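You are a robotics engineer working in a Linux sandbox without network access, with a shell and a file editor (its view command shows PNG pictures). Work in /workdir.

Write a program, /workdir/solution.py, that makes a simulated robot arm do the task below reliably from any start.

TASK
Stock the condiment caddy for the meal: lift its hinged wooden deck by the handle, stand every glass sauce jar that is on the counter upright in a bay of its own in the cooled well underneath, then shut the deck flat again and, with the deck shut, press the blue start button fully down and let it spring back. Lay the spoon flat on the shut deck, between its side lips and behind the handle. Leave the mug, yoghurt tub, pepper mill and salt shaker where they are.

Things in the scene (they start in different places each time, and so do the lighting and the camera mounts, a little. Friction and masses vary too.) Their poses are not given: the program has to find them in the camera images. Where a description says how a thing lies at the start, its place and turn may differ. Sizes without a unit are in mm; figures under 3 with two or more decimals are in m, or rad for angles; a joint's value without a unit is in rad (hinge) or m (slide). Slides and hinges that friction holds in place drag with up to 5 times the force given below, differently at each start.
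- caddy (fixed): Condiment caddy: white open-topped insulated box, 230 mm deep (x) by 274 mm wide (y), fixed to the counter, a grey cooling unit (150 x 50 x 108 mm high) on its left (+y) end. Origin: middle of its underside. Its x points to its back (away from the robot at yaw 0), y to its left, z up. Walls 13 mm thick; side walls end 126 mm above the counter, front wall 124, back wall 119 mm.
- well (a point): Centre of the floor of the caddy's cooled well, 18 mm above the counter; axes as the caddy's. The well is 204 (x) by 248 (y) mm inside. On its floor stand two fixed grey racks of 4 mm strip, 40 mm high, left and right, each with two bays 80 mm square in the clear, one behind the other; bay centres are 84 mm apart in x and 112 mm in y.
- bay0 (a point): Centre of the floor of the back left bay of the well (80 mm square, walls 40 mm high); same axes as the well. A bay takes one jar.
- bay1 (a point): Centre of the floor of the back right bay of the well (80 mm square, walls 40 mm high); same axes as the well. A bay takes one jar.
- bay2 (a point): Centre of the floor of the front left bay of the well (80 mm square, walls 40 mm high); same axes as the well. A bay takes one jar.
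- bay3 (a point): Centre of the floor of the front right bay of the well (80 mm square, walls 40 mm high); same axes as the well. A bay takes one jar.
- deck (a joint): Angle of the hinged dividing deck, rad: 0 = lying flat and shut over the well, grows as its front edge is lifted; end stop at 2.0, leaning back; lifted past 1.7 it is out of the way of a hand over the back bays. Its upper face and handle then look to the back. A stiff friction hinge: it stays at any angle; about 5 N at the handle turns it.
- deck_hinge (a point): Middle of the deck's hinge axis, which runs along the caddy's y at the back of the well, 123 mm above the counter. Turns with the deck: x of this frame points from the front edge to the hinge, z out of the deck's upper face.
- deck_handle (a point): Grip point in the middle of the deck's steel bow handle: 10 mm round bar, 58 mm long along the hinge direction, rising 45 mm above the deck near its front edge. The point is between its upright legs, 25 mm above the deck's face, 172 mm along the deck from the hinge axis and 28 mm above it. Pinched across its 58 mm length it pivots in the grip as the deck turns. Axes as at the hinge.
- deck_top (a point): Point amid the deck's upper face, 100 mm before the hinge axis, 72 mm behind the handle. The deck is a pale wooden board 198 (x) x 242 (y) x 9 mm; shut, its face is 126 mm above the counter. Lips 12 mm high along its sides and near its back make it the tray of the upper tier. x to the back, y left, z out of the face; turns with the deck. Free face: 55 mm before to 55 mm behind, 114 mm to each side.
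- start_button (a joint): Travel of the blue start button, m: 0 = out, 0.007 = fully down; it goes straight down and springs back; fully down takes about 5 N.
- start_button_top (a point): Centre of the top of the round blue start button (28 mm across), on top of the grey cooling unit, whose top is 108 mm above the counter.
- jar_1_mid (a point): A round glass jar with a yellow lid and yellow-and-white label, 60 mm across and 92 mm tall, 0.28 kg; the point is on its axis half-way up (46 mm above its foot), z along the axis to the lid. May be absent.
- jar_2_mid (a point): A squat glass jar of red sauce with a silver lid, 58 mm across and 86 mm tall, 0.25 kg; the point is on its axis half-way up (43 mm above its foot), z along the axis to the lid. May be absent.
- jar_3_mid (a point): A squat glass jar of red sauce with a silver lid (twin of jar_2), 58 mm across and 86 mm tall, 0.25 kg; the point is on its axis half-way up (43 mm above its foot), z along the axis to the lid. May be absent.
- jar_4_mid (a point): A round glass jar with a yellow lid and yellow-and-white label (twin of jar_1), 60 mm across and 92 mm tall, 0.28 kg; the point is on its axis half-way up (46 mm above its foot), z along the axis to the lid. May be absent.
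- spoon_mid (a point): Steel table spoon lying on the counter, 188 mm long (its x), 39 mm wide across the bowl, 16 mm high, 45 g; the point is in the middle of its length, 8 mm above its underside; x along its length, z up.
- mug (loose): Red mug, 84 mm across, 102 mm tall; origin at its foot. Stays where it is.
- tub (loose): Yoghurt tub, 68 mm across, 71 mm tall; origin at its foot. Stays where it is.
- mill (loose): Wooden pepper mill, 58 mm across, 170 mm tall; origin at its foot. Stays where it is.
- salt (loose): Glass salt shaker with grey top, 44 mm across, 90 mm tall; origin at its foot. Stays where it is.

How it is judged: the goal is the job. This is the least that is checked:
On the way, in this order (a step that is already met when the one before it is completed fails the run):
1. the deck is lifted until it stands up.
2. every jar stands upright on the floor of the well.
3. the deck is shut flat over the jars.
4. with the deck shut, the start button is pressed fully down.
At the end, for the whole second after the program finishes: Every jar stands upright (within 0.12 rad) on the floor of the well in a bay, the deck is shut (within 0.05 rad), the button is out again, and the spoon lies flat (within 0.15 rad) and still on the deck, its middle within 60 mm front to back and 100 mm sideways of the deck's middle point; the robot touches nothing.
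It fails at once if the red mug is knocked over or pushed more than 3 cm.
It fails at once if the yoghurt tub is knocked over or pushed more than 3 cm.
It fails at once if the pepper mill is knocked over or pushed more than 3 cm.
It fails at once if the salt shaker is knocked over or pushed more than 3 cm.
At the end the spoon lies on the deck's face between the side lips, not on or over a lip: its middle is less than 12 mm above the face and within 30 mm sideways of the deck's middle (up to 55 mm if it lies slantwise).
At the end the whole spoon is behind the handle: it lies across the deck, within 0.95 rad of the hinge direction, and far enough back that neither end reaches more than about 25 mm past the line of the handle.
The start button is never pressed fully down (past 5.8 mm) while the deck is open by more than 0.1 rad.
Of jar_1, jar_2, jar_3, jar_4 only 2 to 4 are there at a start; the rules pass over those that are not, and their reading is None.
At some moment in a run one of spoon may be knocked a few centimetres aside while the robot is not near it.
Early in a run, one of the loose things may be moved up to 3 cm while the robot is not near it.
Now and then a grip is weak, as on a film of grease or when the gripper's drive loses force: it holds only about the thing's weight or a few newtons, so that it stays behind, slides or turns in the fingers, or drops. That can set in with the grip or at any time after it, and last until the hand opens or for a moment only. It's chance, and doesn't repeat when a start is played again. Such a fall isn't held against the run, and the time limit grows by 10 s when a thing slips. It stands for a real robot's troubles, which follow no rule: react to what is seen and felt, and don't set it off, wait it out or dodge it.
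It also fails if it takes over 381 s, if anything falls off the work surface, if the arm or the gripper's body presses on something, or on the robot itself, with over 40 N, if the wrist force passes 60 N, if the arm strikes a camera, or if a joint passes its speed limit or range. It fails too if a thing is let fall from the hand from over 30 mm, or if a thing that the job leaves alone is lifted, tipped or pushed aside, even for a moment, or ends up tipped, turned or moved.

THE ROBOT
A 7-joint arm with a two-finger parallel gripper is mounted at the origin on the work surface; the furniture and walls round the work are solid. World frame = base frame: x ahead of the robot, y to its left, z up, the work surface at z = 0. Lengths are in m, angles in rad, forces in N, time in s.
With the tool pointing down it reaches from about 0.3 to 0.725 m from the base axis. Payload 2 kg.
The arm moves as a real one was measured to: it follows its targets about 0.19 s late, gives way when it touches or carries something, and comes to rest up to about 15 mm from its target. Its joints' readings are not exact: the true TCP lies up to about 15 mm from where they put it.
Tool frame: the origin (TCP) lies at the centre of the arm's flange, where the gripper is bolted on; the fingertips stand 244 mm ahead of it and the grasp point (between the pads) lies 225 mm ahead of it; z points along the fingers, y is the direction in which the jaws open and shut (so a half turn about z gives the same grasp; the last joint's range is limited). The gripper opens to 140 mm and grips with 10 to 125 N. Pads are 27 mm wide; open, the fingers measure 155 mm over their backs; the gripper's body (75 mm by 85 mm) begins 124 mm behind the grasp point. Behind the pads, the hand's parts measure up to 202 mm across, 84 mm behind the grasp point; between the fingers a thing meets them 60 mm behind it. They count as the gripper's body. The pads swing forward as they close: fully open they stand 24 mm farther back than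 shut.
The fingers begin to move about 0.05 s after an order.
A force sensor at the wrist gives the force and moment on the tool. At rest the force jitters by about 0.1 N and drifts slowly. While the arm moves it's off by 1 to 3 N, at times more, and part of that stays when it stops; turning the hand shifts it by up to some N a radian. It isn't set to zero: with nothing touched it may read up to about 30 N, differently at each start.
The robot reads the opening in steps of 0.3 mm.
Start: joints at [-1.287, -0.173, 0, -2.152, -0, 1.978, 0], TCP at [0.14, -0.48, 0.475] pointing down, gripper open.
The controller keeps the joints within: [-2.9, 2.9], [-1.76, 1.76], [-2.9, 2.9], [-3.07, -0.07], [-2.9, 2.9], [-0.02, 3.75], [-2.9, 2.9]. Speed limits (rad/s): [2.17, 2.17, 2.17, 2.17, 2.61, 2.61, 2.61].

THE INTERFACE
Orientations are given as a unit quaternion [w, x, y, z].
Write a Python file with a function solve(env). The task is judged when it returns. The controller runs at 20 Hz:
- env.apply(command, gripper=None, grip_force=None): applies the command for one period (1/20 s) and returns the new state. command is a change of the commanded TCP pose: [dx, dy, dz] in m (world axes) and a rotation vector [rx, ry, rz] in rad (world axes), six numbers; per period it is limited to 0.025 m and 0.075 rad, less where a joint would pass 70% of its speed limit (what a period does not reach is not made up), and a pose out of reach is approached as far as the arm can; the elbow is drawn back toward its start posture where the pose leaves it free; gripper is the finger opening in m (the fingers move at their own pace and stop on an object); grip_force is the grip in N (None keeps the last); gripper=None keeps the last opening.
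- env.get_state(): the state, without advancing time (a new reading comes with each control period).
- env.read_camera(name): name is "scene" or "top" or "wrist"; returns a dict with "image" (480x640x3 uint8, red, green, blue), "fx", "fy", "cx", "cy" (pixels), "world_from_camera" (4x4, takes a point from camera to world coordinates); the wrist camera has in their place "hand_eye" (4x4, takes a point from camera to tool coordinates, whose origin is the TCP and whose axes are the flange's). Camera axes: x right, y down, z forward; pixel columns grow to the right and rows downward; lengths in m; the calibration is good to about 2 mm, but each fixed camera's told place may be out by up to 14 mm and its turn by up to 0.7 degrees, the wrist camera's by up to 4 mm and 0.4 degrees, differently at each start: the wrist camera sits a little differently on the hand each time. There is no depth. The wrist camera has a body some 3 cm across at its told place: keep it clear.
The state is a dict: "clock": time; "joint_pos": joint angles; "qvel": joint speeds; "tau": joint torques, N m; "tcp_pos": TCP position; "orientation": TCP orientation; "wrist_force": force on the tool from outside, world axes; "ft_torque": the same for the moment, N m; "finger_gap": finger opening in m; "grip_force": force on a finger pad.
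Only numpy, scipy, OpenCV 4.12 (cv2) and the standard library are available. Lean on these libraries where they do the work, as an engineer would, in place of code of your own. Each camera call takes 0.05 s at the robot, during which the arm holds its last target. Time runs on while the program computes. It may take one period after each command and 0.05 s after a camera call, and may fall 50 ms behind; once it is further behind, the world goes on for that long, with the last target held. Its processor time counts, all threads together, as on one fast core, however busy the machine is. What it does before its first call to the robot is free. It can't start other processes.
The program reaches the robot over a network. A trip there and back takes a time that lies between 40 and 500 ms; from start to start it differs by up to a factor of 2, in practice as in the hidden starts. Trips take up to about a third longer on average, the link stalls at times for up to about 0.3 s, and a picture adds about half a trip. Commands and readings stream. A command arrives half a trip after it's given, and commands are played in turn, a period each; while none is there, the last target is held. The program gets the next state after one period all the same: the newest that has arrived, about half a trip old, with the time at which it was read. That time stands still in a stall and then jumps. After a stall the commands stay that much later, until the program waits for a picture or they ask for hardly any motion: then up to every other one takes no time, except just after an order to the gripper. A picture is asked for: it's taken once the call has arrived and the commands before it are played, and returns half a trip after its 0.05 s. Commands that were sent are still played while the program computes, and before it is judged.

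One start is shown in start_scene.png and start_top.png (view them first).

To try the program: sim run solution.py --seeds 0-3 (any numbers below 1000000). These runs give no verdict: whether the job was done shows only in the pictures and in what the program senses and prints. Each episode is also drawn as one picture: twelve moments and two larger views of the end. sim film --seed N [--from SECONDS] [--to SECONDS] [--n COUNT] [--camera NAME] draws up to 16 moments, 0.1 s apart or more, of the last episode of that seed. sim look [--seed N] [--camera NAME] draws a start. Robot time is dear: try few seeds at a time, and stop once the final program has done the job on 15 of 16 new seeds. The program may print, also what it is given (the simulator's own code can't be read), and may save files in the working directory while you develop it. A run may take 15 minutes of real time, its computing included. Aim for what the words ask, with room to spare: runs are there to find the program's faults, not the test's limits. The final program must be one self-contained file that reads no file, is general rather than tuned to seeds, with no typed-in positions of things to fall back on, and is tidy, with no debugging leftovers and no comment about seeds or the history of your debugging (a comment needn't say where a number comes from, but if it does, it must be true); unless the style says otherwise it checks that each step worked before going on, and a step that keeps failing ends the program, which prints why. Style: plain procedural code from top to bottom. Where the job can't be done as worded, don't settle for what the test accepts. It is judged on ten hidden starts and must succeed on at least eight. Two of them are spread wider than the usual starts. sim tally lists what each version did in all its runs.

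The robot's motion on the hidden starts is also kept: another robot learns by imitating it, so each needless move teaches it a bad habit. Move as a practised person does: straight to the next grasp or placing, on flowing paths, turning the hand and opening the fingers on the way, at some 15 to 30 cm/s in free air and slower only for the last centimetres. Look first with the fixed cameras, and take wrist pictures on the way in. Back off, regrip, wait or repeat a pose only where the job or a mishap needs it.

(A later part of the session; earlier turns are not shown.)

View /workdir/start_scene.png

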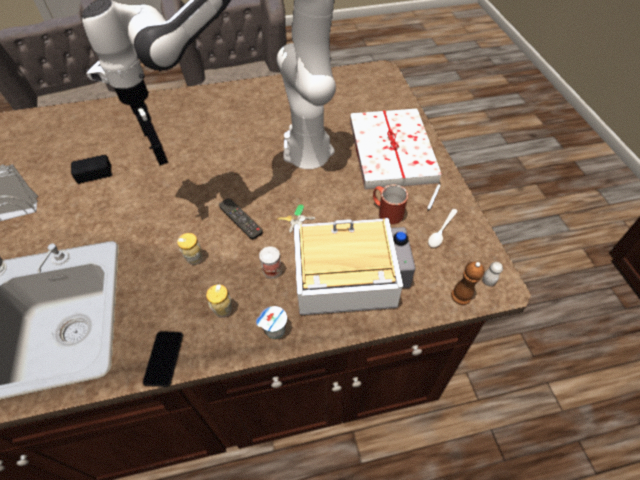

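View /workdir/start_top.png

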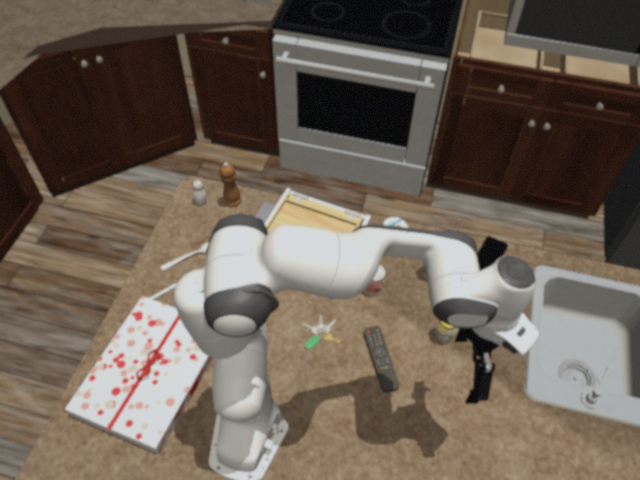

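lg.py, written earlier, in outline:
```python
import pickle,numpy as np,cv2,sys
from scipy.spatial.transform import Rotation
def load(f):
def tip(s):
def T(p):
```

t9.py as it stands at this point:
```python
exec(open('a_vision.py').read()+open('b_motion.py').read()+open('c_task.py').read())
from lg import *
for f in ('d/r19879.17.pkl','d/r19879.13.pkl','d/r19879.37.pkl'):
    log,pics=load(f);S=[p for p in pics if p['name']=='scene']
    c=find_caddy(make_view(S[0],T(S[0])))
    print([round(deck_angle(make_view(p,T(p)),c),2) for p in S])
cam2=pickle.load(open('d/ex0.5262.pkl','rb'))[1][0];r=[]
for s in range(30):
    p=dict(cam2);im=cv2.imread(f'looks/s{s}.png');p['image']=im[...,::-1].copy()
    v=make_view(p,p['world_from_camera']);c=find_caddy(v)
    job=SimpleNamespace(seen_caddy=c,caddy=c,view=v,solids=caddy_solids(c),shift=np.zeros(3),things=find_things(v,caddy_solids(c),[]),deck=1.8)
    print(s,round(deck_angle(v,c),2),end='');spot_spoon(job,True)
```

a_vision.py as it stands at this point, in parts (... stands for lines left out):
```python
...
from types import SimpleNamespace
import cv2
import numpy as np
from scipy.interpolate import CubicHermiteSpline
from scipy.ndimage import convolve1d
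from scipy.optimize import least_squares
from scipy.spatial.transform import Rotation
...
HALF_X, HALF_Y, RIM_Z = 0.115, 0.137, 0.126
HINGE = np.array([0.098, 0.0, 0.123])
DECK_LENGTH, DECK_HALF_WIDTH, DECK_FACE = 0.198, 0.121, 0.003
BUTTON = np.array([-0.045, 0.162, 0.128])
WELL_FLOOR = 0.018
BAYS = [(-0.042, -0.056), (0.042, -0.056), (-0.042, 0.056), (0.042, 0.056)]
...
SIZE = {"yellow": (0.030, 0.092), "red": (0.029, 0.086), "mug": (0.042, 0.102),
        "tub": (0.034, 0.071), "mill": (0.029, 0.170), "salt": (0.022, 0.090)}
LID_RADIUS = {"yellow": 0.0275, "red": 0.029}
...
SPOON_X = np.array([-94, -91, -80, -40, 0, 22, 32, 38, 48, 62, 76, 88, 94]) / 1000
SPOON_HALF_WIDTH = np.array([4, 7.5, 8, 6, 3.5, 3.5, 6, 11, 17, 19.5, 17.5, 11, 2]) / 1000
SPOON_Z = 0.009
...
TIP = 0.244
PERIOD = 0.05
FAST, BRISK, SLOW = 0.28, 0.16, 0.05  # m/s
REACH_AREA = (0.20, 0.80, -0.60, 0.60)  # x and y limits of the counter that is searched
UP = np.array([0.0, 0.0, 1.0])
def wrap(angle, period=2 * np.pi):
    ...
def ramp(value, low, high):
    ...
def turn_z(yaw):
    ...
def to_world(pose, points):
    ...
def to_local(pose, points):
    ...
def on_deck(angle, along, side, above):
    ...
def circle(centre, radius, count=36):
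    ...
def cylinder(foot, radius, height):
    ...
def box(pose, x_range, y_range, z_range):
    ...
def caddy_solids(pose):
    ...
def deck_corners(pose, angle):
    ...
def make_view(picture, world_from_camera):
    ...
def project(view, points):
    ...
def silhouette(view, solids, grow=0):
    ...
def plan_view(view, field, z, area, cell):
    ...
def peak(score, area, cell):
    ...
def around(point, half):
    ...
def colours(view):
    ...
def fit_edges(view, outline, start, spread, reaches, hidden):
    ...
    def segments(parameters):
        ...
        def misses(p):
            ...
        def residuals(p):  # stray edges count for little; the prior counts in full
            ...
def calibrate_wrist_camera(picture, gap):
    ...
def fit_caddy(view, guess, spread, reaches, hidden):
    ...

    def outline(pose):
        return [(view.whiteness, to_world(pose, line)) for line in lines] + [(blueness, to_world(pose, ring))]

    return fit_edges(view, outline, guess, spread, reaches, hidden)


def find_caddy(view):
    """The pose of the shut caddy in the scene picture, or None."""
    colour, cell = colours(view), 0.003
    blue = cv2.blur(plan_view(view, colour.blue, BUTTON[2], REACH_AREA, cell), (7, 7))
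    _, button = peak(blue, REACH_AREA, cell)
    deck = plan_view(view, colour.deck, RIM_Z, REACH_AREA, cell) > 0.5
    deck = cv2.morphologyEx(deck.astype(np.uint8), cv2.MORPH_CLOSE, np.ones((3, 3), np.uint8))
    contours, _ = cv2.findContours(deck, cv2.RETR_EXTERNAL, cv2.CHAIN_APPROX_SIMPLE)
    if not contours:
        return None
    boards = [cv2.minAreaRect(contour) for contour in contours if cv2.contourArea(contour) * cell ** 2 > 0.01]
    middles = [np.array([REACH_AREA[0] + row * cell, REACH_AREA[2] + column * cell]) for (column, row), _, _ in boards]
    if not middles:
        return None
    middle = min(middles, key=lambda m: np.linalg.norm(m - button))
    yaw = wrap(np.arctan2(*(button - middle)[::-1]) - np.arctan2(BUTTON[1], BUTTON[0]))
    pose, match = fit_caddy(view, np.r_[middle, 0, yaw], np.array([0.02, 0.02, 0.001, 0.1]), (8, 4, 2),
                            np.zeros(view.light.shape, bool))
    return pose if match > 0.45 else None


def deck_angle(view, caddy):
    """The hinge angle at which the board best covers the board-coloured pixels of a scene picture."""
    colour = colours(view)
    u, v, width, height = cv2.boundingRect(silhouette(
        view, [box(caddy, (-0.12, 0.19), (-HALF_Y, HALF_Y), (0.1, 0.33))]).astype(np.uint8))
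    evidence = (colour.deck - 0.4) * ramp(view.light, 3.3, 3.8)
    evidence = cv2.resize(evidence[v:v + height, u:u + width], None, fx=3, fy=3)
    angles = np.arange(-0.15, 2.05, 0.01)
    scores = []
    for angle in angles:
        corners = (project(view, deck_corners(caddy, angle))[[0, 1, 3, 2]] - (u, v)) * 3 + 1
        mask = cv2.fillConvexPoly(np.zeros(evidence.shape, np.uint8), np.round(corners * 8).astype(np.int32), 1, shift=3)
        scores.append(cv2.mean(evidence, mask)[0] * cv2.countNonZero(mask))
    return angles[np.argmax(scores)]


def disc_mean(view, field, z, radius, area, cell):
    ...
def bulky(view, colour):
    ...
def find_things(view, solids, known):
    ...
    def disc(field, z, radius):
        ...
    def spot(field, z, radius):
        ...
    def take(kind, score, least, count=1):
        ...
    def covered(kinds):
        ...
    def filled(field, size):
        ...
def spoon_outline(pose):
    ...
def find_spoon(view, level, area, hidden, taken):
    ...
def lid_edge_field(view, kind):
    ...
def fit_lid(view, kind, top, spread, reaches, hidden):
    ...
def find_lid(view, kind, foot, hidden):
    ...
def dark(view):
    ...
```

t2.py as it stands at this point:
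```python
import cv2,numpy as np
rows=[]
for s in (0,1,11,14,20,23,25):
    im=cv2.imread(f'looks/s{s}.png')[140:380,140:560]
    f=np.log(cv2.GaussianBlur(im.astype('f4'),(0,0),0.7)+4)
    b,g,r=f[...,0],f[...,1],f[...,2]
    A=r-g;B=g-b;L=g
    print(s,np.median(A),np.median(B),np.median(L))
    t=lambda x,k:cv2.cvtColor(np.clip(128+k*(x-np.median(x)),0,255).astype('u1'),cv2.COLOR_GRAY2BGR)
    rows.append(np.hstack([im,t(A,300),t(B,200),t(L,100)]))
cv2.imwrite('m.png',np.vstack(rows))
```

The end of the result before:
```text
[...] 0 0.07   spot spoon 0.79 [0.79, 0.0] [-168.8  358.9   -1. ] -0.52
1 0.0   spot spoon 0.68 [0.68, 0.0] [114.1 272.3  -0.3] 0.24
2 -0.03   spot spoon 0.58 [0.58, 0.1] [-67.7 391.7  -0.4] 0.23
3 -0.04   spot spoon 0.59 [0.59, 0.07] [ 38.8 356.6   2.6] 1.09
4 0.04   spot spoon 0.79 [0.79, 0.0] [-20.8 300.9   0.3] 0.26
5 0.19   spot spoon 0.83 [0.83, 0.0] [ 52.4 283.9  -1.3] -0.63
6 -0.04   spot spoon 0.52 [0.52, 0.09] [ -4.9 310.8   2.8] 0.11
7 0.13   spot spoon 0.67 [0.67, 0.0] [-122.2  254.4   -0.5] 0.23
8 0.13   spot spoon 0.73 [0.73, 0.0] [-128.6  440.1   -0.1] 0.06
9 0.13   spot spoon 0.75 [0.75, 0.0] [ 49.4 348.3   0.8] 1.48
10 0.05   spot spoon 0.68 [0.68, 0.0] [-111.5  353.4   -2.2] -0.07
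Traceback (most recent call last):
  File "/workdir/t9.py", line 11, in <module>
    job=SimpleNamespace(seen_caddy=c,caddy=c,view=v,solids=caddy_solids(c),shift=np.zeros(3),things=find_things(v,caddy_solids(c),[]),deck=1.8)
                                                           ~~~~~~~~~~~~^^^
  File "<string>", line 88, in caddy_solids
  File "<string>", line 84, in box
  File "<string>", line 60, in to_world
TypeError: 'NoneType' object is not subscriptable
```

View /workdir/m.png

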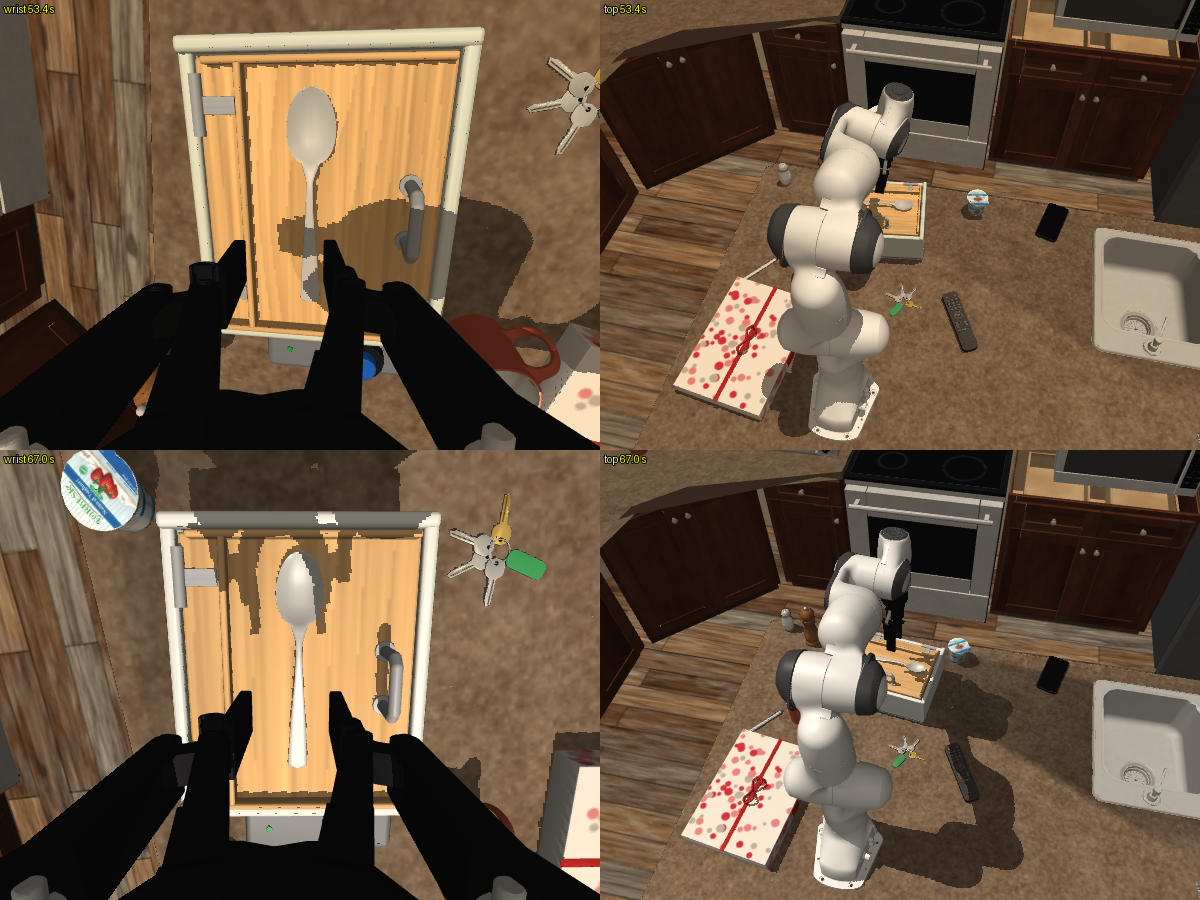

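```bash
cd /workdir; for s in $(seq 30 79); do f=$(sim look --seed $s | sed 's/picture: //'); cp $f looks/s$s.png; done
python3 - <<'E'
s=open('a_vision.py').read()
a=s.index('def find_caddy');b=s.index('def deck_angle')
s=s[:a]+'''def find_caddy(view):
    """The pose of the shut caddy in the scene picture, or None."""
    colour, cell = colours(view), 0.003
    _, button = peak(disc_mean(view, colour.blue, BUTTON[2], 0.014, REACH_AREA, cell), REACH_AREA, cell)
    # Turn the caddy about its button until the board lies on board-coloured pixels.
    board = np.array([(x, y, RIM_Z) for x in np.linspace(-0.096, 0.096, 25) for y in np.linspace(-0.118, 0.118, 30)])
    poses = [np.r_[button - (turn_z(yaw) @ BUTTON)[:2], 0, yaw] for yaw in np.arange(-np.pi, np.pi, 0.02)]
    pixels = project(view, np.array([to_world(pose, board) for pose in poses])).astype(np.float32)
    cover = cv2.remap(colour.deck, pixels, None, cv2.INTER_LINEAR).sum(axis=1)
    pose, match = fit_caddy(view, poses[np.argmax(cover)], np.array([0.02, 0.02, 0.0005, 0.1]), (8, 4, 2),
                            np.zeros(view.light.shape, bool))
    return pose if match > 0.45 else None


'''+s[b:]
open('a_vision.py','w').write(s)
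E
cat > t11.py <<'E'
exec(open('a_vision.py').read()+open('b_motion.py').read()+open('c_task.py').read())
from lg import *
cam2=pickle.load(open('d/ex0.5262.pkl','rb'))[1][0];ims=[]
fc=fit_caddy
def fit_caddy(v,g,*a):
    r=fc(v,g,*a);print(round(r[1],2),(r[0]-g)*1e3,r[0]*1e3,end=' ');return r
for s in range(80):
    p=dict(cam2);im=cv2.imread(f'looks/s{s}.png');p['image']=im[...,::-1].copy();print(s,end=' ')
    v=make_view(p,p['world_from_camera']);c=find_caddy(v)
    if c is None: print('NONE');continue
    job=SimpleNamespace(seen_caddy=c,caddy=c,view=v,solids=caddy_solids(c),shift=np.zeros(3),things=find_things(v,caddy_solids(c),[]),deck=1.8)
    print(''.join(k[0] for k,f in job.things),end='');sp=spot_spoon(job,False)
    for k,foot in job.things:
        cv2.polylines(im,[cv2.convexHull(project(v,cylinder(foot,*SIZE[k])).astype('i4'))],True,dict(yellow=(0,255,255),red=(0,0,255)).get(k,(0,255,0)))
    if sp is not None: cv2.polylines(im,[project(v,spoon_outline(sp)).round().astype('i4')],True,(255,0,0))
    if s>=30: ims.append(im[160:365,150:550])
sheet(ims,5)
E
python3 t11.py
```

View /workdir/m.png

```text
0 0.69 [ 3.  -1.2  0.3 12.4] [ 542.7   -9.     0.3 -129.2] mmtyrrs   spot spoon 0.79 [0.79] [-168.7  358.9   -0.2] -0.51
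1 0.93 [-0.7  4.3  0.1 20.6] [500.2   0.    0.1 159. ] mmtyys   spot spoon 0.68 [0.68] [114.4 272.3  -0.1] 0.24
2 0.9 [ -5.6   0.8   0.1 -13.2] [ 519.4   -3.4    0.1 -134.8] mmtyyrrs   spot spoon 0.58 [0.58] [-67.5 391.7  -0.1] 0.23
3 0.85 [-3.5  7.  -0.7  9.8] [523.5 -37.2  -0.7  28.2] mmtyrs   spot spoon 0.59 [0.59] [ 37.  356.9   0.7] 1.1
4 0.93 [-4.1  1.4 -0.1 -3.1] [ 520.6   -6.3   -0.1 -144.7] mmtyrs   spot spoon 0.79 [0.79] [-21.  300.9   0.1] 0.26
5 0.71 [ 0.   3.   0.2 18.9] [529.   -8.5   0.2 -42.7] mmtyrs   spot spoon 0.83 [0.83] [ 55.  278.7  -0.2] -0.64
6 0.79 [-5.3  8.3 -0.7  2.8] [524.2 -22.6  -0.7 -18.8] mmtyrrs   spot spoon 0.52 [0.52] [ -7.2 310.8   0.7] 0.11
7 0.77 [ 2.9  1.6  0.1 23.1] [534.6  22.5   0.1 -58.5] mmtyrs   spot spoon 0.67 [0.67] [-121.6  254.5   -0.1] 0.23
8 0.89 [-0.9  2.9  0.   2.5] [511.7  12.9   0.   80.9] mmtyyrrs   spot spoon 0.73 [0.73] [-128.7  440.1   -0. ] 0.06
9 0.56 [-0.   9.3 -0.2 42.5] [568.7  -5.8  -0.2  40.9] mmtyyrrs   spot spoon 0.75 [0.75] [ 49.2 348.4   0.2] 1.48
10 0.7 [ 3.2 -3.4  0.6 29.7] [ 527.6  -26.5    0.6 -131.9] mmtyys   spot spoon 0.68 [0.68] [-110.1  353.7   -0.6] -0.07
11 0.57 [ 1.9  6.2 -0.  55.1] [ 516.6  -29.6   -0.  -146.5] mmtyyrrs   spot spoon 0.76 [0.76] [-167.6  340.7    0.1] -0.68
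12 0.64 [-4.2  9.9 -0.3 15.4] [ 535.9   20.7   -0.3 -106.2] mmtyyrrs   spot spoon 0.67 [0.67] [-125.8  339.3    0.3] 0.37
13 0.65 [ 3.9  0.9  0.  41.9] [ 546.3   16.7    0.  -119.7] mmtyrrs   spot spoon 0.26 [0.26] [-12.3 355.2  -0.1] 0.15
14 0.96 [-1.1  0.2  0.3 -2.1] [526.8 -22.1   0.3 136.3] mmtyyrs   spot spoon 0.66 [0.66] [ 45.5 325.   -0.3] 1.25
15 0.81 [-1.6 -2.9  0.5  4.2] [ 531.8    9.9    0.5 -157.4] mmtyyrrs   spot spoon 0.82 [0.82] [ -5.1 267.1  -0.5] 0.02
16 0.59 [-0.9 11.9 -0.1 50.7] [545.7  -6.2  -0.1 -30.9] mmtyyrrs   spot spoon 0.77 [0.77] [-43.3 355.4   0.1] -1.43
17 0.73 [-2.4  3.5  0.1  5.4] [521.3 -32.5   0.1   3.8] mmtyyrs   spot spoon 0.84 [0.84] [-16.7 312.9  -0.1] -0.66
18 0.66 [ 0.2  8.7 -0.2 54.4] [533.9 -14.   -0.2 -87.2] mmtyrs   spot spoon 0.47 [0.47] [-85.1 237.6   0.3] 0.39
19 0.67 [-1.7  7.5 -0.1 30. ] [532.3   0.2  -0.1 -91.6] mmtyrs   spot spoon 0.72 [0.72] [-23.8 351.3   0.1] 1.57
20 0.6 [15.2 -0.8  0.  76. ] [490.7 -13.8   0.   54.5] mmtyyrrs   spot spoon 0.56 [0.56] [-42.4 354.8   0. ] 1.46
21 0.66 [-2.9  8.3 -0.1 46.4] [ 524.4  -20.8   -0.1 -115.2] mmtyyrrs   spot spoon 0.7 [0.7] [-204.6  360.7    0.1] -0.6
22 0.83 [ 6.2  0.8  0.4 39.2] [502.9 -29.3   0.4  37.6] mmtyyrrs   spot spoon 0.62 [0.62] [  0.8 399.4  -0.3] 0.17
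23 0.71 [ 2.3  3.7  0.2 36.9] [ 530.    -7.     0.2 -104.7] mmtyys   spot spoon 0.74 [0.74] [-170.3  340.4   -0.1] -1.32
24 0.66 [ 0.6  3.3  0.1 16.5] [512.4  -5.7   0.1  14.9] mmtyyrrs   spot spoon 0.72 [0.72] [-70.8 310.   -0.1] 0.8
25 0.67 [-2.3  1.3  0.2 11.7] [515.4 -58.8   0.2  10.1] mmtyyrrs   spot spoon 0.77 [0.77] [  3.3 334.1  -0.1] 1.44
26 0.68 [ 2.3  1.1  0.2 24.6] [535.3 -16.1   0.2  43. ] mmtyyrrs   spot spoon 0.79 [0.79] [103.5 306.5  -0.1] -1.3
27 0.68 [ 3.2  4.   0.  46.8] [518.9 -21.7   0.  -94.8] mmtyrrs   spot spoon 0.62 [0.62] [-120.4  275.1    0. ] 1.38
28 0.67 [-1.4  2.9  0.  11.9] [ 514.6   16.7    0.  -109.7] mmtyrs   spot spoon 0.72 [0.72] [-208.8  227.7   -0. ] 0.8
29 0.71 [-5.2 13.3 -0.6 23.5] [514.4   1.2  -0.6 -58.1] mmtyrrs   spot spoon 0.76 [0.76] [-72.9 288.2   0.6] 0.32
30 0.9 [-4.8  3.4  0.1  6.8] [498.    3.3   0.1   5.2] mmtyrs   spot spoon 0.7 [0.7] [ 88.7 312.3  -0.1] -0.09
31 0.84 [ 5.4  2.   0.2 48.7] [522.9 -37.9   0.2  27.1] mmtyys   spot spoon 0.65 [0.65] [-38.6 390.7  -0.1] 1.23
32 0.89 [-3.3  6.6 -0.1 19.5] [504.7  10.1  -0.1 -42.1] mmtrrs   spot spoon 0.81 [0.81] [ 91.7 349.9   0.2] -0.24
33 0.87 [-1.5 -0.5  0.4 -5. ] [518.8  -2.2   0.4 -46.6] mmtyrs   spot spoon 0.62 [0.62] [ 31.4 372.   -0.3] 1.23
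34 0.72 [ 0.4  8.3 -0.4 53.2] [500.6  -1.8  -0.4  91.6] mmtyyrrs   spot spoon 0.79 [0.79] [-96.7 376.2   0.4] -1.15
35 0.88 [-0.   1.   0.5 13.6] [530.7   6.2   0.5 112. ] mmtyrs   spot spoon 0.69 [0.69] [125.3 294.3  -0.4] 0.93
36 0.88 [-5.3  5.  -0.1 -5.8] [530.4   1.9  -0.1  -7.4] mmtyyrs   spot spoon 0.76 [0.76] [-82.8 417.    0.1] 0.39
37 0.57 [-4.  10.1 -0.2 43.2] [550.4 -17.   -0.2 101.6] mmtyys   spot spoon 0.65 [0.65] [ 82.5 356.6   0.2] 1.49
38 0.75 [-3.4  9.3 -0.5 20.1] [544.4 -23.7  -0.5  18.5] mmtyyrs   spot spoon 0.59 [0.59] [-109.2  313.     0.5] -1.54
39 0.67 [-4.5 11.5 -0.6  0.8] [528.2  -9.6  -0.6  -0.8] mmtyyrs   spot spoon 0.69 [0.69] [-12.4 297.8   0.6] 0.75
40 0.9 [-0.6  5.6 -0.2 22.2] [542.8  -7.2  -0.2 -79.4] mmtyrrs   spot spoon 0.82 [0.82] [-162.5  366.1    0.2] -0.68
41 0.99 [ 0.6  2.   0.2 12.5] [528.4  14.4   0.2 130.9] mmtyyrrs   spot spoon 0.81 [0.81] [-35.9 345.1  -0.2] -0.67
42 0.63 [-0.2  6.4 -0.1 43.4] [544.    1.7  -0.1   1.8] mmtyyrrs   spot spoon 0.66 [0.66] [-33.1 289.1   0.1] 0.46
43 0.9 [-3.1  1.4  0.  -0.8] [521.7 -52.1   0.  117.6] mmtyyrrs   spot spoon 0.66 [0.66] [-113.9  433.     0. ] -1.24
44 0.53 [-1.5 10.8 -0.1 59. ] [528.9 -31.3  -0.1 117.4] mmtyyrrs   spot spoon 0.76 [0.76] [ 55.  338.7   0.1] 1.03
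45 0.93 [-5.9  3.3 -0.3  4.6] [521.9 -20.2  -0.3 123. ] mmtyrrs   spot spoon 0.71 [0.71] [-16.8 300.1   0.3] 0.49
46 0.6 [-3.5  9.1 -0.6 11.1] [541.6 -46.1  -0.6  49.5] mmtyys   spot spoon 0.59 [0.59] [ -0.3 372.    0.6] -0.95
47 0.63 [ 2.2  8.4 -0.2 45.1] [527.8 -12.7  -0.2 -36.5] mmtyyrrs   spot spoon 0.75 [0.75] [ 60.8 263.7   0.2] -0.96
48 0.9 [-7.3  4.4  0.  -9.2] [511.   -1.7   0.   49.2] mmtyyrs   spot spoon 0.61 [0.61] [ 22.4 397.6  -0. ] 0.32
49 0.72 [-4.9  9.1 -0.7 -0.3] [525.8 -15.7  -0.7  98.1] mmtyyrs   spot spoon 0.76 [0.76] [  2.2 342.2   0.8] -0.53
50 0.66 [ 6.9  1.3  0.3 40.2] [510.8  18.    0.3 178.6] mmtyrs   spot spoon 0.65 [0.65] [-31.4 350.3  -0.2] -1.3
51 0.73 [ 1.   4.   0.1 30. ] [ 537.7  -24.7    0.1 -111.6] mmtyrs   spot spoon 0.78 [0.78] [-163.3  273.5   -0.1] 0.24
52 0.69 [ 4.5  5.8 -0.2 51.1] [ 546.8  -20.3   -0.2 -110.5] mmtrrs   spot spoon 0.67 [0.67] [-120.   357.3    0.2] 0.28
53 0.51 [-6.3 13.9 -0.1 53.7] [497.3  -3.   -0.1 132.1] mmtyrrs   spot spoon 0.41 [0.41] [ 98.9 397.7   0.1] -0.31
54 0.83 [-5.   9.4 -0.6 25.8] [530.5  -3.5  -0.6   4.2] mmtyyrrs   spot spoon 0.59 [0.59] [-111.4  305.3    0.6] 1.41
55 0.87 [-0.8  8.5 -0.6 29.3] [542.6  22.8  -0.6 -72.3] mmtyrs   spot spoon 0.61 [0.61] [-86.2 316.5   0.6] 0.4
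56 0.6 [ 2.5  5.4  0.  45.1] [550.7 -43.7   0.   83.5] mmtrrs   spot spoon 0.58 [0.58] [ -3.7 364.5  -0. ] 0.25
57 0.64 [ 7.6  2.5  0.1 64. ] [526.9 -28.3   0.1 -37.6] mmtyyrrs   spot spoon 0.74 [0.74] [-71.1 302.6  -0.1] 0.2
58 0.68 [-5.9  7.3 -0.1 12.9] [ 524.8   14.6   -0.1 -128.7] mmtyyrrs   spot spoon 0.7 [0.7] [-70.9 374.    0.1] -0.84
59 0.62 [-0.   1.9  0.  18. ] [541.4   3.9   0.   -3.6] mmtyyrrs   spot spoon 0.81 [0.81] [-103.8  366.4   -0. ] -0.42
60 0.66 [-4.5  7.  -0.1 24. ] [511.1 -19.   -0.1 102.4] mmtyrs   spot spoon 0.66 [0.66] [-29.2 315.7   0.1] 0.65
61 0.96 [-3.4 -0.3  0.2 -6.6] [524.   17.6   0.2  51.8] mmtyrs   spot spoon 0.79 [0.79] [-118.1  409.6   -0.2] -0.43
62 0.74 [ -7.    7.7  -0.6 -10.9] [537.3  -6.   -0.6 -52.5] mmtyyrs   spot spoon 0.68 [0.68] [-70.6 264.1   0.6] -0.51
63 0.57 [-3.1 13.  -0.2 53.9] [528.9   7.5  -0.2  -7.7] mmtyys   spot spoon 0.79 [0.79] [-126.9  393.7    0.2] -0.24
64 0.68 [ 0.8  3.1  0.1 31.6] [541.4  -3.    0.1 -50. ] mmtyyrrs   spot spoon 0.76 [0.76] [-24.9 372.2  -0.1] -1.24
65 0.6 [ 7.6  0.9  0.  60.5] [521.2 -32.2   0.  -21. ] mmtrrs   spot spoon 0.76 [0.76] [-29.1 361.1   0. ] 0.95
66 0.95 [-4.8  4.5 -0.2  0.7] [522.6 -10.6  -0.2  59.1] mmtyyrrs   spot spoon 0.52 [0.52] [ 46.7 350.2   0.2] 0.92
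67 0.88 [-3.6  3.1 -0.2 -2. ] [531.1 -30.   -0.2 -83.6] mmtyyrs   spot spoon 0.72 [0.72] [-179.2  385.4    0.2] -0.66
68 0.94 [-4.5  5.  -0.   6.1] [519.2  19.9  -0.    4.6] mmtyrs   spot spoon 0.7 [0.7] [ -6.7 331.9   0.1] 0.88
69 0.67 [-3.1  7.7 -0.3 28.6] [533.3 -25.4  -0.3  87. ] mmtyyrrs   spot spoon 0.84 [0.84] [ 45.1 364.1   0.3] -0.6
70 0.63 [ 3.8 10.1 -0.1 74.2] [549.2 -23.   -0.1 132.6] mmtyrrs   spot spoon 0.78 [0.78] [-34.2 426.1   0.2] -0.26
71 0.66 [0.1 2.3 0.1 4.3] [533.3  -4.9   0.1  42.8] mmtyrs   spot spoon 0.74 [0.74] [102.7 324.5  -0. ] -0.04
72 0.78 [ -5.    0.8   0.1 -17.6] [529.7 -53.3   0.1 -99.2] mmtyys   spot spoon 0.66 [0.66] [-188.7  342.2   -0. ] -1.44
73 0.57 [-2.6 11.6 -0.1 59.6] [552.1 -31.2  -0.1 158. ] mmtyyrrs   spot spoon 0.64 [0.64] [ 51.  429.8   0.1] 0.29
74 0.63 [ 3.7  5.6 -0.  53.3] [524.2   4.6  -0.   31.7] mmtyrrs   spot spoon 0.67 [0.67] [ 25.2 441.4   0. ] 0.15
75 0.84 [-4.9  8.7 -0.7 12.6] [537.3 -22.5  -0.7  51. ] mmtyrs   spot spoon 0.65 [0.65] [-14.4 319.6   0.7] 1.18
76 0.55 [-2.2  8.3 -0.1 39.9] [522.   25.2  -0.1  78.3] mmtyrs   spot spoon 0.71 [0.71] [-26.1 389.7   0.1] -0.23
77 0.89 [-4.9  5.3 -0.3 16.6] [532.4 -10.5  -0.3 -85. ] mmtyrs   spot spoon 0.66 [0.66] [-150.5  263.7    0.3] 0.13
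78 0.88 [-6.5  5.4 -0.5 -7.6] [530.5  34.2  -0.5 130.8] mmtrrs   spot spoon 0.45 [0.45] [ 22.9 344.1   0.5] 0.51
79 0.73 [-3.  -3.3  0.6  9.9] [ 518.   -32.8    0.6 -171.7] mmtrrs   spot spoon 0.8 [0.8] [-227.5  384.1   -0.5] -0.63
```

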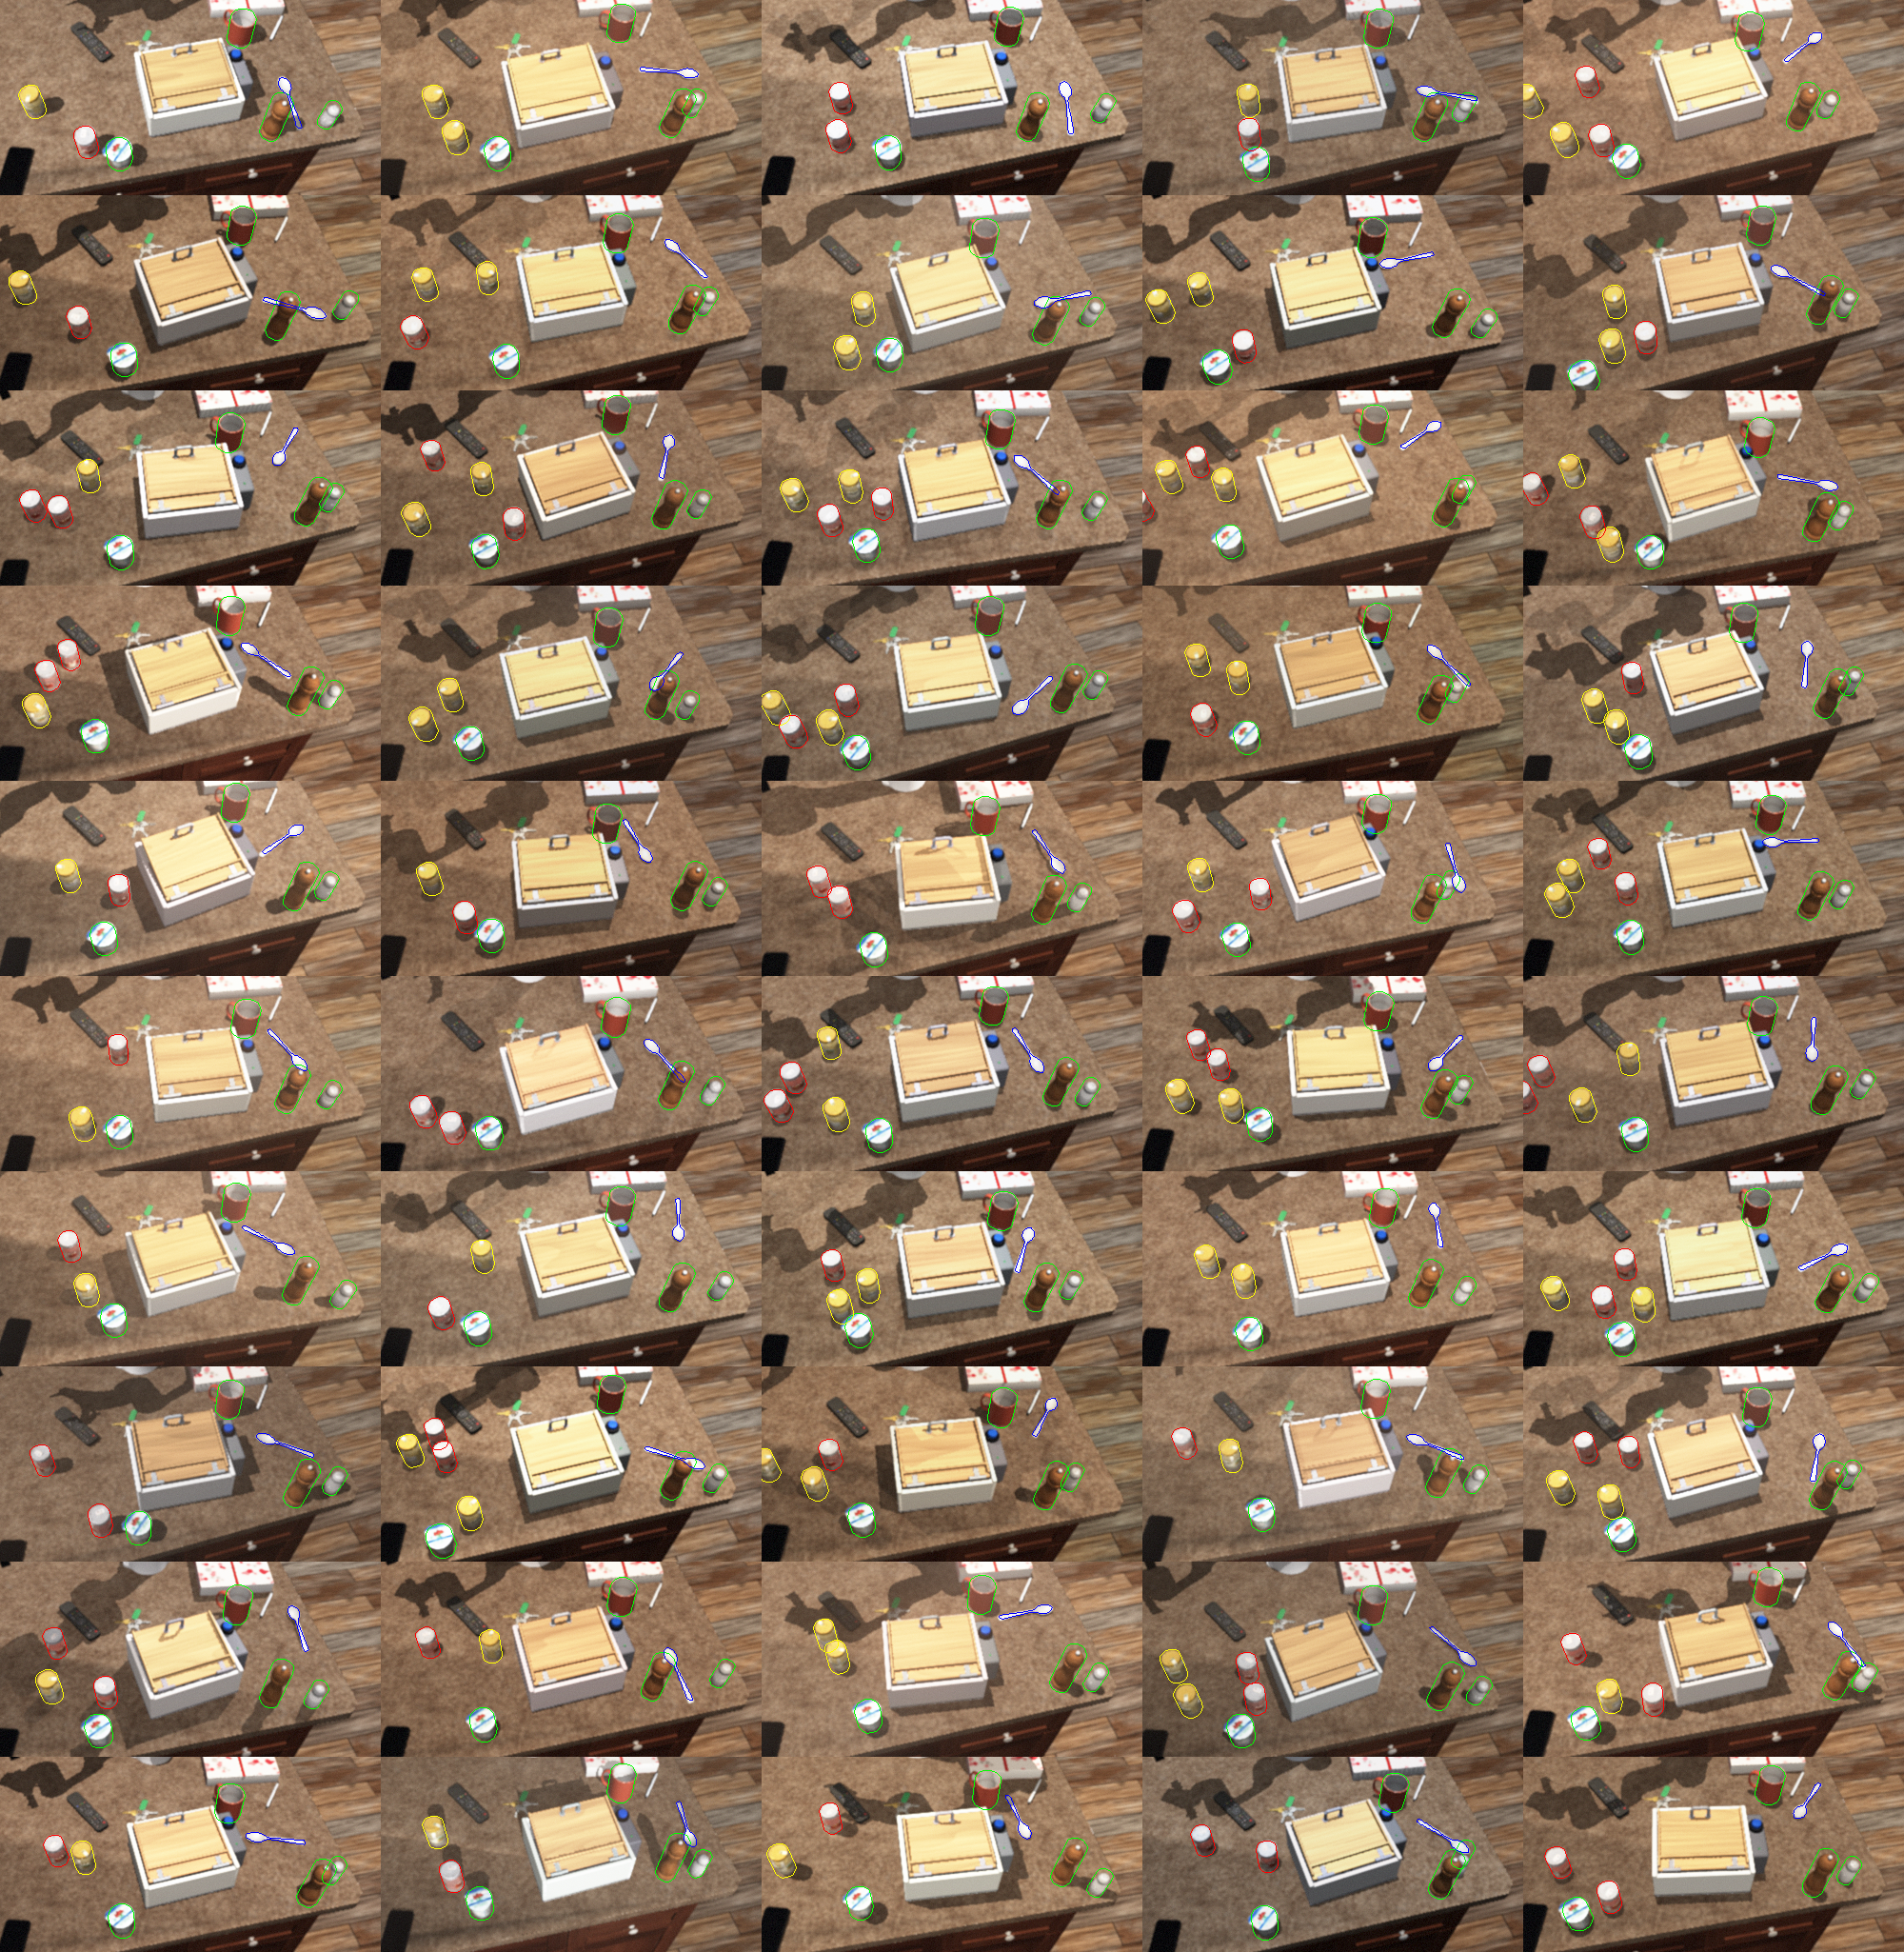

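```bash
cd /workdir; sed -i 's/return pose if match > 0.45 else None/return pose if match > 0.3 else None/' a_vision.py; cat a_vision.py b_motion.py c_task.py z_log.py > dev.py; sim run dev.py --seeds 5; sim run dev.py --seeds 18-20
```

```text
seed 5: ran (46.31 s, 1.02 s of it while the program computed)
  peaks (forces smoothed over 0.04 s; joint_speed as a share of its limit): {'wrist_N': 25.17, 'joint_speed': 0.52}
  printed:
    /workdir/d/r20317.71.pkl
       caddy 0.69 [13.71  -1.592  0.195  1.401]
    5.2 handle True [-0.52   0.81   7.877]
    8.1 swing 1.98 lead 0.17 force 7.1 18.0 gap 0.054667999999999994 [ 0.003 -0.002  0.    -0.026 -0.047 -0.01 ]
    8.7 survey deck 1.7 mill mug tub yellow red salt
       felt 1.8201451892901184
       lid yellow 0.84 1.0 [-12.511  -1.907  91.865]
    13.2 jar [-2.568  2.131  1.179]
       in hand 0.46 [  1.503   0.058 -24.786]
       caddy 0.9 [ -3.617   1.414  -3.079 -11.259]
    17.5 placed [-1.899 -0.096  9.296] [  2.226  -3.191   0.    -16.096  -5.433  -8.477] [0.34  0.38  0.104]
    17.9 survey deck 1.76 mill mug tub red salt
       lid red 0.94 0.94 [-10.787   1.13   85.471]
    22.2 jar [0.037 0.265 0.644]
    25.7 placed [-0.763  1.126  9.619] [  2.139  -2.226   0.    -12.078  -3.891  -7.993] [ 1.24   1.096 -1.343]
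    26.0 survey deck 1.76 mill mug tub salt
    29.1 handle True [ 0.208 -0.902  5.002]
    31.9 swing 0.141 lead -0.175 force 50.1 50.1 gap 0.054984 [ 0.005 -0.002  0.     0.014  0.039 -0.016]
    32.4 survey deck 0.0 mill mug tub salt
       felt -0.09232886807756296
    35.4 button [ 1.368 -0.928 -0.737] 13.388242723553333
       spot spoon 0.87 [0.87] [104.8   266.996  -0.117] -0.71
       spoon grasp -0.04 -0.0 0.12 room 0.017
       spoon 0.83 [  2.6    -0.332   0.271 -25.014]
       spoon grasp -0.03 -0.0 0.12 room 0.016
    40.1 at spoon [ 1.362 -0.023  1.777] [-0.618 -0.986  3.121]
    43.5 laid [-4.89   3.396  8.244] [-2.229  0.104 16.018] 0.022119999999999997
    44.8 survey deck 0.0 mill mug tub salt
       spot spoon 0.57 [0.22, 0.57] [  0.399   8.181 125.854] -1.49
    Done.
    lag 0.38666666666666716
seed 5 drawn, picture: /workdir/pics/film_10_5.png
1 run
seed 18: ran (47.49 s, 1.07 s of it while the program computed)
  peaks (forces smoothed over 0.04 s; joint_speed as a share of its limit): {'wrist_N': 29.18, 'joint_speed': 0.59}
  printed:
    /workdir/d/r20388.83.pkl
       caddy 0.63 [ -1.928 -24.023   1.337   2.615]
    5.4 handle True [-1.136  3.23   7.99 ]
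    8.6 swing 1.984 lead 0.116 force 7.3 15.2 gap 0.054667999999999994 [ 0.001 -0.001  0.    -0.037 -0.018 -0.011]
    9.1 survey deck 1.74 mill mug tub yellow red salt
       felt 1.7861538822254706
       lid yellow 0.82 0.98 [-17.514  -0.248  91.76 ]
    14.2 jar [-1.075  2.569  1.621]
       in hand 0.66 [-1.558  1.04  -3.715]
       caddy 0.8 [ 0.506  6.892 -4.234 -3.207]
    19.0 placed [-0.417 -0.09   9.923] [  3.519  -3.401   0.    -19.756 -15.565  -9.442] [0.085 0.783 1.106]
    19.4 survey deck 1.76 mill mug tub red salt
       lid red 0.92 0.75 [-10.115  -1.532  86.171]
    23.5 jar [-0.074  0.232  1.531]
    27.0 placed [-1.479  3.812  9.141] [  4.268  -1.32    0.    -11.257 -16.311 -11.662] [-0.347  0.8   -2.831]
    27.4 survey deck 1.76 mill mug tub salt
    30.5 handle True [ 4.363 -0.301  6.665]
    33.4 swing 0.151 lead -0.2 force 66.3 66.3 gap 0.054352 [ 0.005 -0.002  0.     0.004  0.011 -0.026]
    34.0 survey deck 0.0 mill mug tub salt
       felt -0.08236926786640417
    36.9 button [ 0.594 -0.984 -1.17 ] 14.12387831569317
       spot spoon 0.55 [0.55] [-47.972 246.691   0.032] 0.41
       spoon grasp -0.04 -0.0 0.12 room 0.016
       spoon 0.78 [-1.851  8.557  0.265 29.718]
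       spoon grasp -0.04 -0.0 0.0 room 0.019
    41.2 at spoon [-3.824 -2.369  1.982] [-1.026 -0.333 -0.524]
    44.6 laid [-0.023  0.678  8.607] [-3.563 -0.129 13.908] 0.021804
    45.9 survey deck 0.0 mill mug tub salt
       spot spoon 0.39 [0.05, 0.39] [  4.981  -8.909 126.038] 1.48
    Done.
    lag 0.4088666666666675
seed 19: ran (46.59 s, 1.22 s of it while the program computed)
  peaks (forces smoothed over 0.04 s; joint_speed as a share of its limit): {'wrist_N': 14.96, 'joint_speed': 0.54}
  printed:
    /workdir/d/r20388.79.pkl
       caddy 0.74 [ 24.781 -14.68    1.031  -3.964]
    5.4 handle True [-0.544  2.062  7.897]
    8.4 swing 1.981 lead 0.134 force 7.3 16.7 gap 0.054667999999999994 [ 0.001 -0.001  0.    -0.034 -0.019 -0.012]
    9.1 survey deck 2.03 mill mug tub yellow red salt
       felt 1.8055445601425686
       lid red 0.92 0.92 [-9.534  2.368 85.422]
    14.2 jar [-3.375  4.084  1.854]
       in hand 0.96 [ 1.807 -0.036 -7.032]
       caddy 0.81 [-0.162  5.817 -2.482 -4.56 ]
    18.7 placed [-2.473  1.247 10.208] [  3.503  -2.998   0.    -17.543 -16.52  -10.045] [-0.545 -0.402  0.119]
    19.2 survey deck 2.03 mill mug tub yellow salt
       lid yellow 0.85 0.98 [-9.009 -0.049 91.936]
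    23.8 jar [-1.388  3.754  0.339]
    27.3 placed [-0.755  4.723  8.702] [  4.04   -0.567   0.     -9.177 -17.466 -14.025] [ 0.065  0.562 -2.82 ]
    27.8 survey deck 2.03 mill mug tub salt
    31.1 handle True [-3.124 -0.046  6.078]
    31.6 swing 2.226 lead -0.178 force 0.7 1.1 gap 0.038551999999999996 [ 0.007 -0.002  0.    -0.014 -0.003 -0.015]
    32.0 survey deck 2.0 mill mug tub salt
       felt 1.9164968728846845
    The deck is still open by 2.00 rad; taking it again.
    34.1 handle True [-6.07  -2.94  -0.147]
    34.6 swing 2.157 lead -0.161 force 0.9 1.0 gap 0.038551999999999996 [ 0.005  0.003  0.     0.01  -0.014 -0.009]
    35.1 survey deck 2.01 mill mug tub salt
       felt 1.9031113828633708
    The deck is still open by 2.01 rad; taking it again.
    37.5 handle True [-6.69   0.723 -0.475]
    38.0 swing 2.172 lead -0.172 force 0.8 0.9 gap 0.038551999999999996 [ 0.008  0.003  0.     0.015 -0.016  0.006]
    38.4 survey deck 1.98 mill mug tub salt
       felt 1.9032411399277769
    The deck is still open by 1.98 rad; taking it again.
    40.8 handle True [-6.617  1.011 -0.676]
    41.3 swing 2.149 lead -0.177 force 0.8 2.6 gap 0.03634 [ 0.008  0.002  0.     0.013 -0.014  0.009]
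    41.7 survey deck 1.99 mill mug tub salt
       felt 1.8920092192529285
    The deck is still open by 1.99 rad; taking it again.
    44.1 handle True [-6.494  1.337 -0.768]
    44.6 swing 2.152 lead -0.171 force 0.8 0.9 gap 0.034443999999999995 [ 0.008  0.002  0.     0.016 -0.016  0.009]
    45.1 survey deck 2.03 mill mug tub salt
       felt 1.8926352411441867
    The deck is still open by 2.03 rad; taking it again.
    Stopped: the deck does not shut flat
    lag 0.4533333333333336
seed 20: ran (74.04 s, 1.47 s of it while the program computed)
  peaks (forces smoothed over 0.04 s; joint_speed as a share of its limit): {'wrist_N': 21.76, 'joint_speed': 0.48}
  printed:
    /workdir/d/r20388.87.pkl
       caddy 0.66 [  6.829 -10.493   0.642   6.247]
    5.1 handle True [-1.606  1.279  7.155]
    8.0 swing 1.981 lead 0.087 force 5.3 12.4 gap 0.054667999999999994 [ 0.001 -0.001  0.    -0.027 -0.011 -0.013]
    8.6 survey deck 1.69 mill mug tub yellow yellow red red[moved 20] salt
       felt 1.7874500041798034
       lid yellow 0.85 1.0 [-9.975  0.493 91.902]
    13.3 jar [-1.306  1.72   1.259]
       in hand 0.91 [-3.755  0.298 -1.601]
       caddy 0.72 [ 0.384  4.111  0.451 -7.112]
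    18.0 placed [-0.055 -0.108 10.783] [  3.801  -2.262   0.    -16.876 -18.132  -9.253] [-0.193  0.318 -0.233]
    18.4 survey deck 1.74 mill mug tub yellow red red salt
       lid red 0.93 0.88 [-7.99  -3.346 85.894]
    23.4 jar [1.507 1.93  1.1  ]
    27.8 placed [-2.017  2.079  8.231] [  3.606  -0.599   0.    -10.429 -15.934 -10.349] [ 0.498 -0.509 -2.876]
    28.1 survey deck 1.74 mill mug[moved 9] tub yellow red salt
       lid red 0.94 0.85 [-10.822  -3.125  85.747]
    33.0 jar [-0.037  0.109  1.552]
    37.1 placed [2.697 0.188 8.993] [  3.813  -4.034   0.    -24.067 -13.684 -12.416] [ 0.729  0.362 -2.381]
    37.6 survey deck 1.74 mill mug tub yellow salt
       lid yellow 0.84 0.96 [-12.557  -1.378  91.636]
    42.0 jar [-2.274  2.477  1.361]
    45.0 placed [0.746 3.297 9.851] [  3.081  -2.001   0.    -15.678 -14.678 -12.004] [-0.135  0.918 -1.983]
    45.5 survey deck 1.74 mill mug tub salt[moved 13]
    49.4 handle False [17.379  0.843 35.812]
    49.7 survey deck 1.8 mill mug tub salt
       felt 1.6903689783701468
    The deck is still open by 1.80 rad; taking it again.
    52.4 handle True [-21.127  -7.575   6.08 ]
    52.8 swing 1.845 lead -0.103 force 20.2 22.6 gap 0.038868 [ 0.021  0.013  0.     0.021 -0.071  0.008]
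    53.2 survey deck 1.9 mill mug tub salt
       felt 1.6058039965686723
    The deck is still open by 1.90 rad; taking it again.
    56.0 handle True [ 7.104  1.085 -3.206]
    59.3 swing 0.142 lead -0.152 force 17.3 17.3 gap 0.054667999999999994 [-0.02  -0.004  0.    -0.01   0.015 -0.011]
    59.8 survey deck 0.0 mill mug tub salt
       felt -0.09691047502243796
    62.7 button [-4.884 -5.691 -2.694] 13.25517216246607
       spot spoon 0.7 [0.7] [-34.645 331.029   0.071] 1.45
       spoon grasp 0.0 -0.0 0.0 room 0.061
       spoon 0.83 [ -0.482  12.991   0.302 -37.59 ]
       spoon grasp 0.0 -0.0 0.0 room 0.073
    67.6 at spoon [-0.364  0.081  0.392] [-0.165 -0.644 -0.12 ]
    71.2 laid [-4.424  0.8    8.216] [-0.652 -0.188  0.627] 0.028124
    72.5 survey deck 0.0 mill mug tub salt
       spot spoon 0.63 [0.3, 0.63] [  3.823  -5.735 126.092] 1.53
    Done.
    lag 0.40886666666666516
seed 18 drawn, picture: /workdir/pics/film_13_18.png
seed 19 drawn, picture: /workdir/pics/film_13_19.png
seed 20 drawn, picture: /workdir/pics/film_13_20.png
3 run
```

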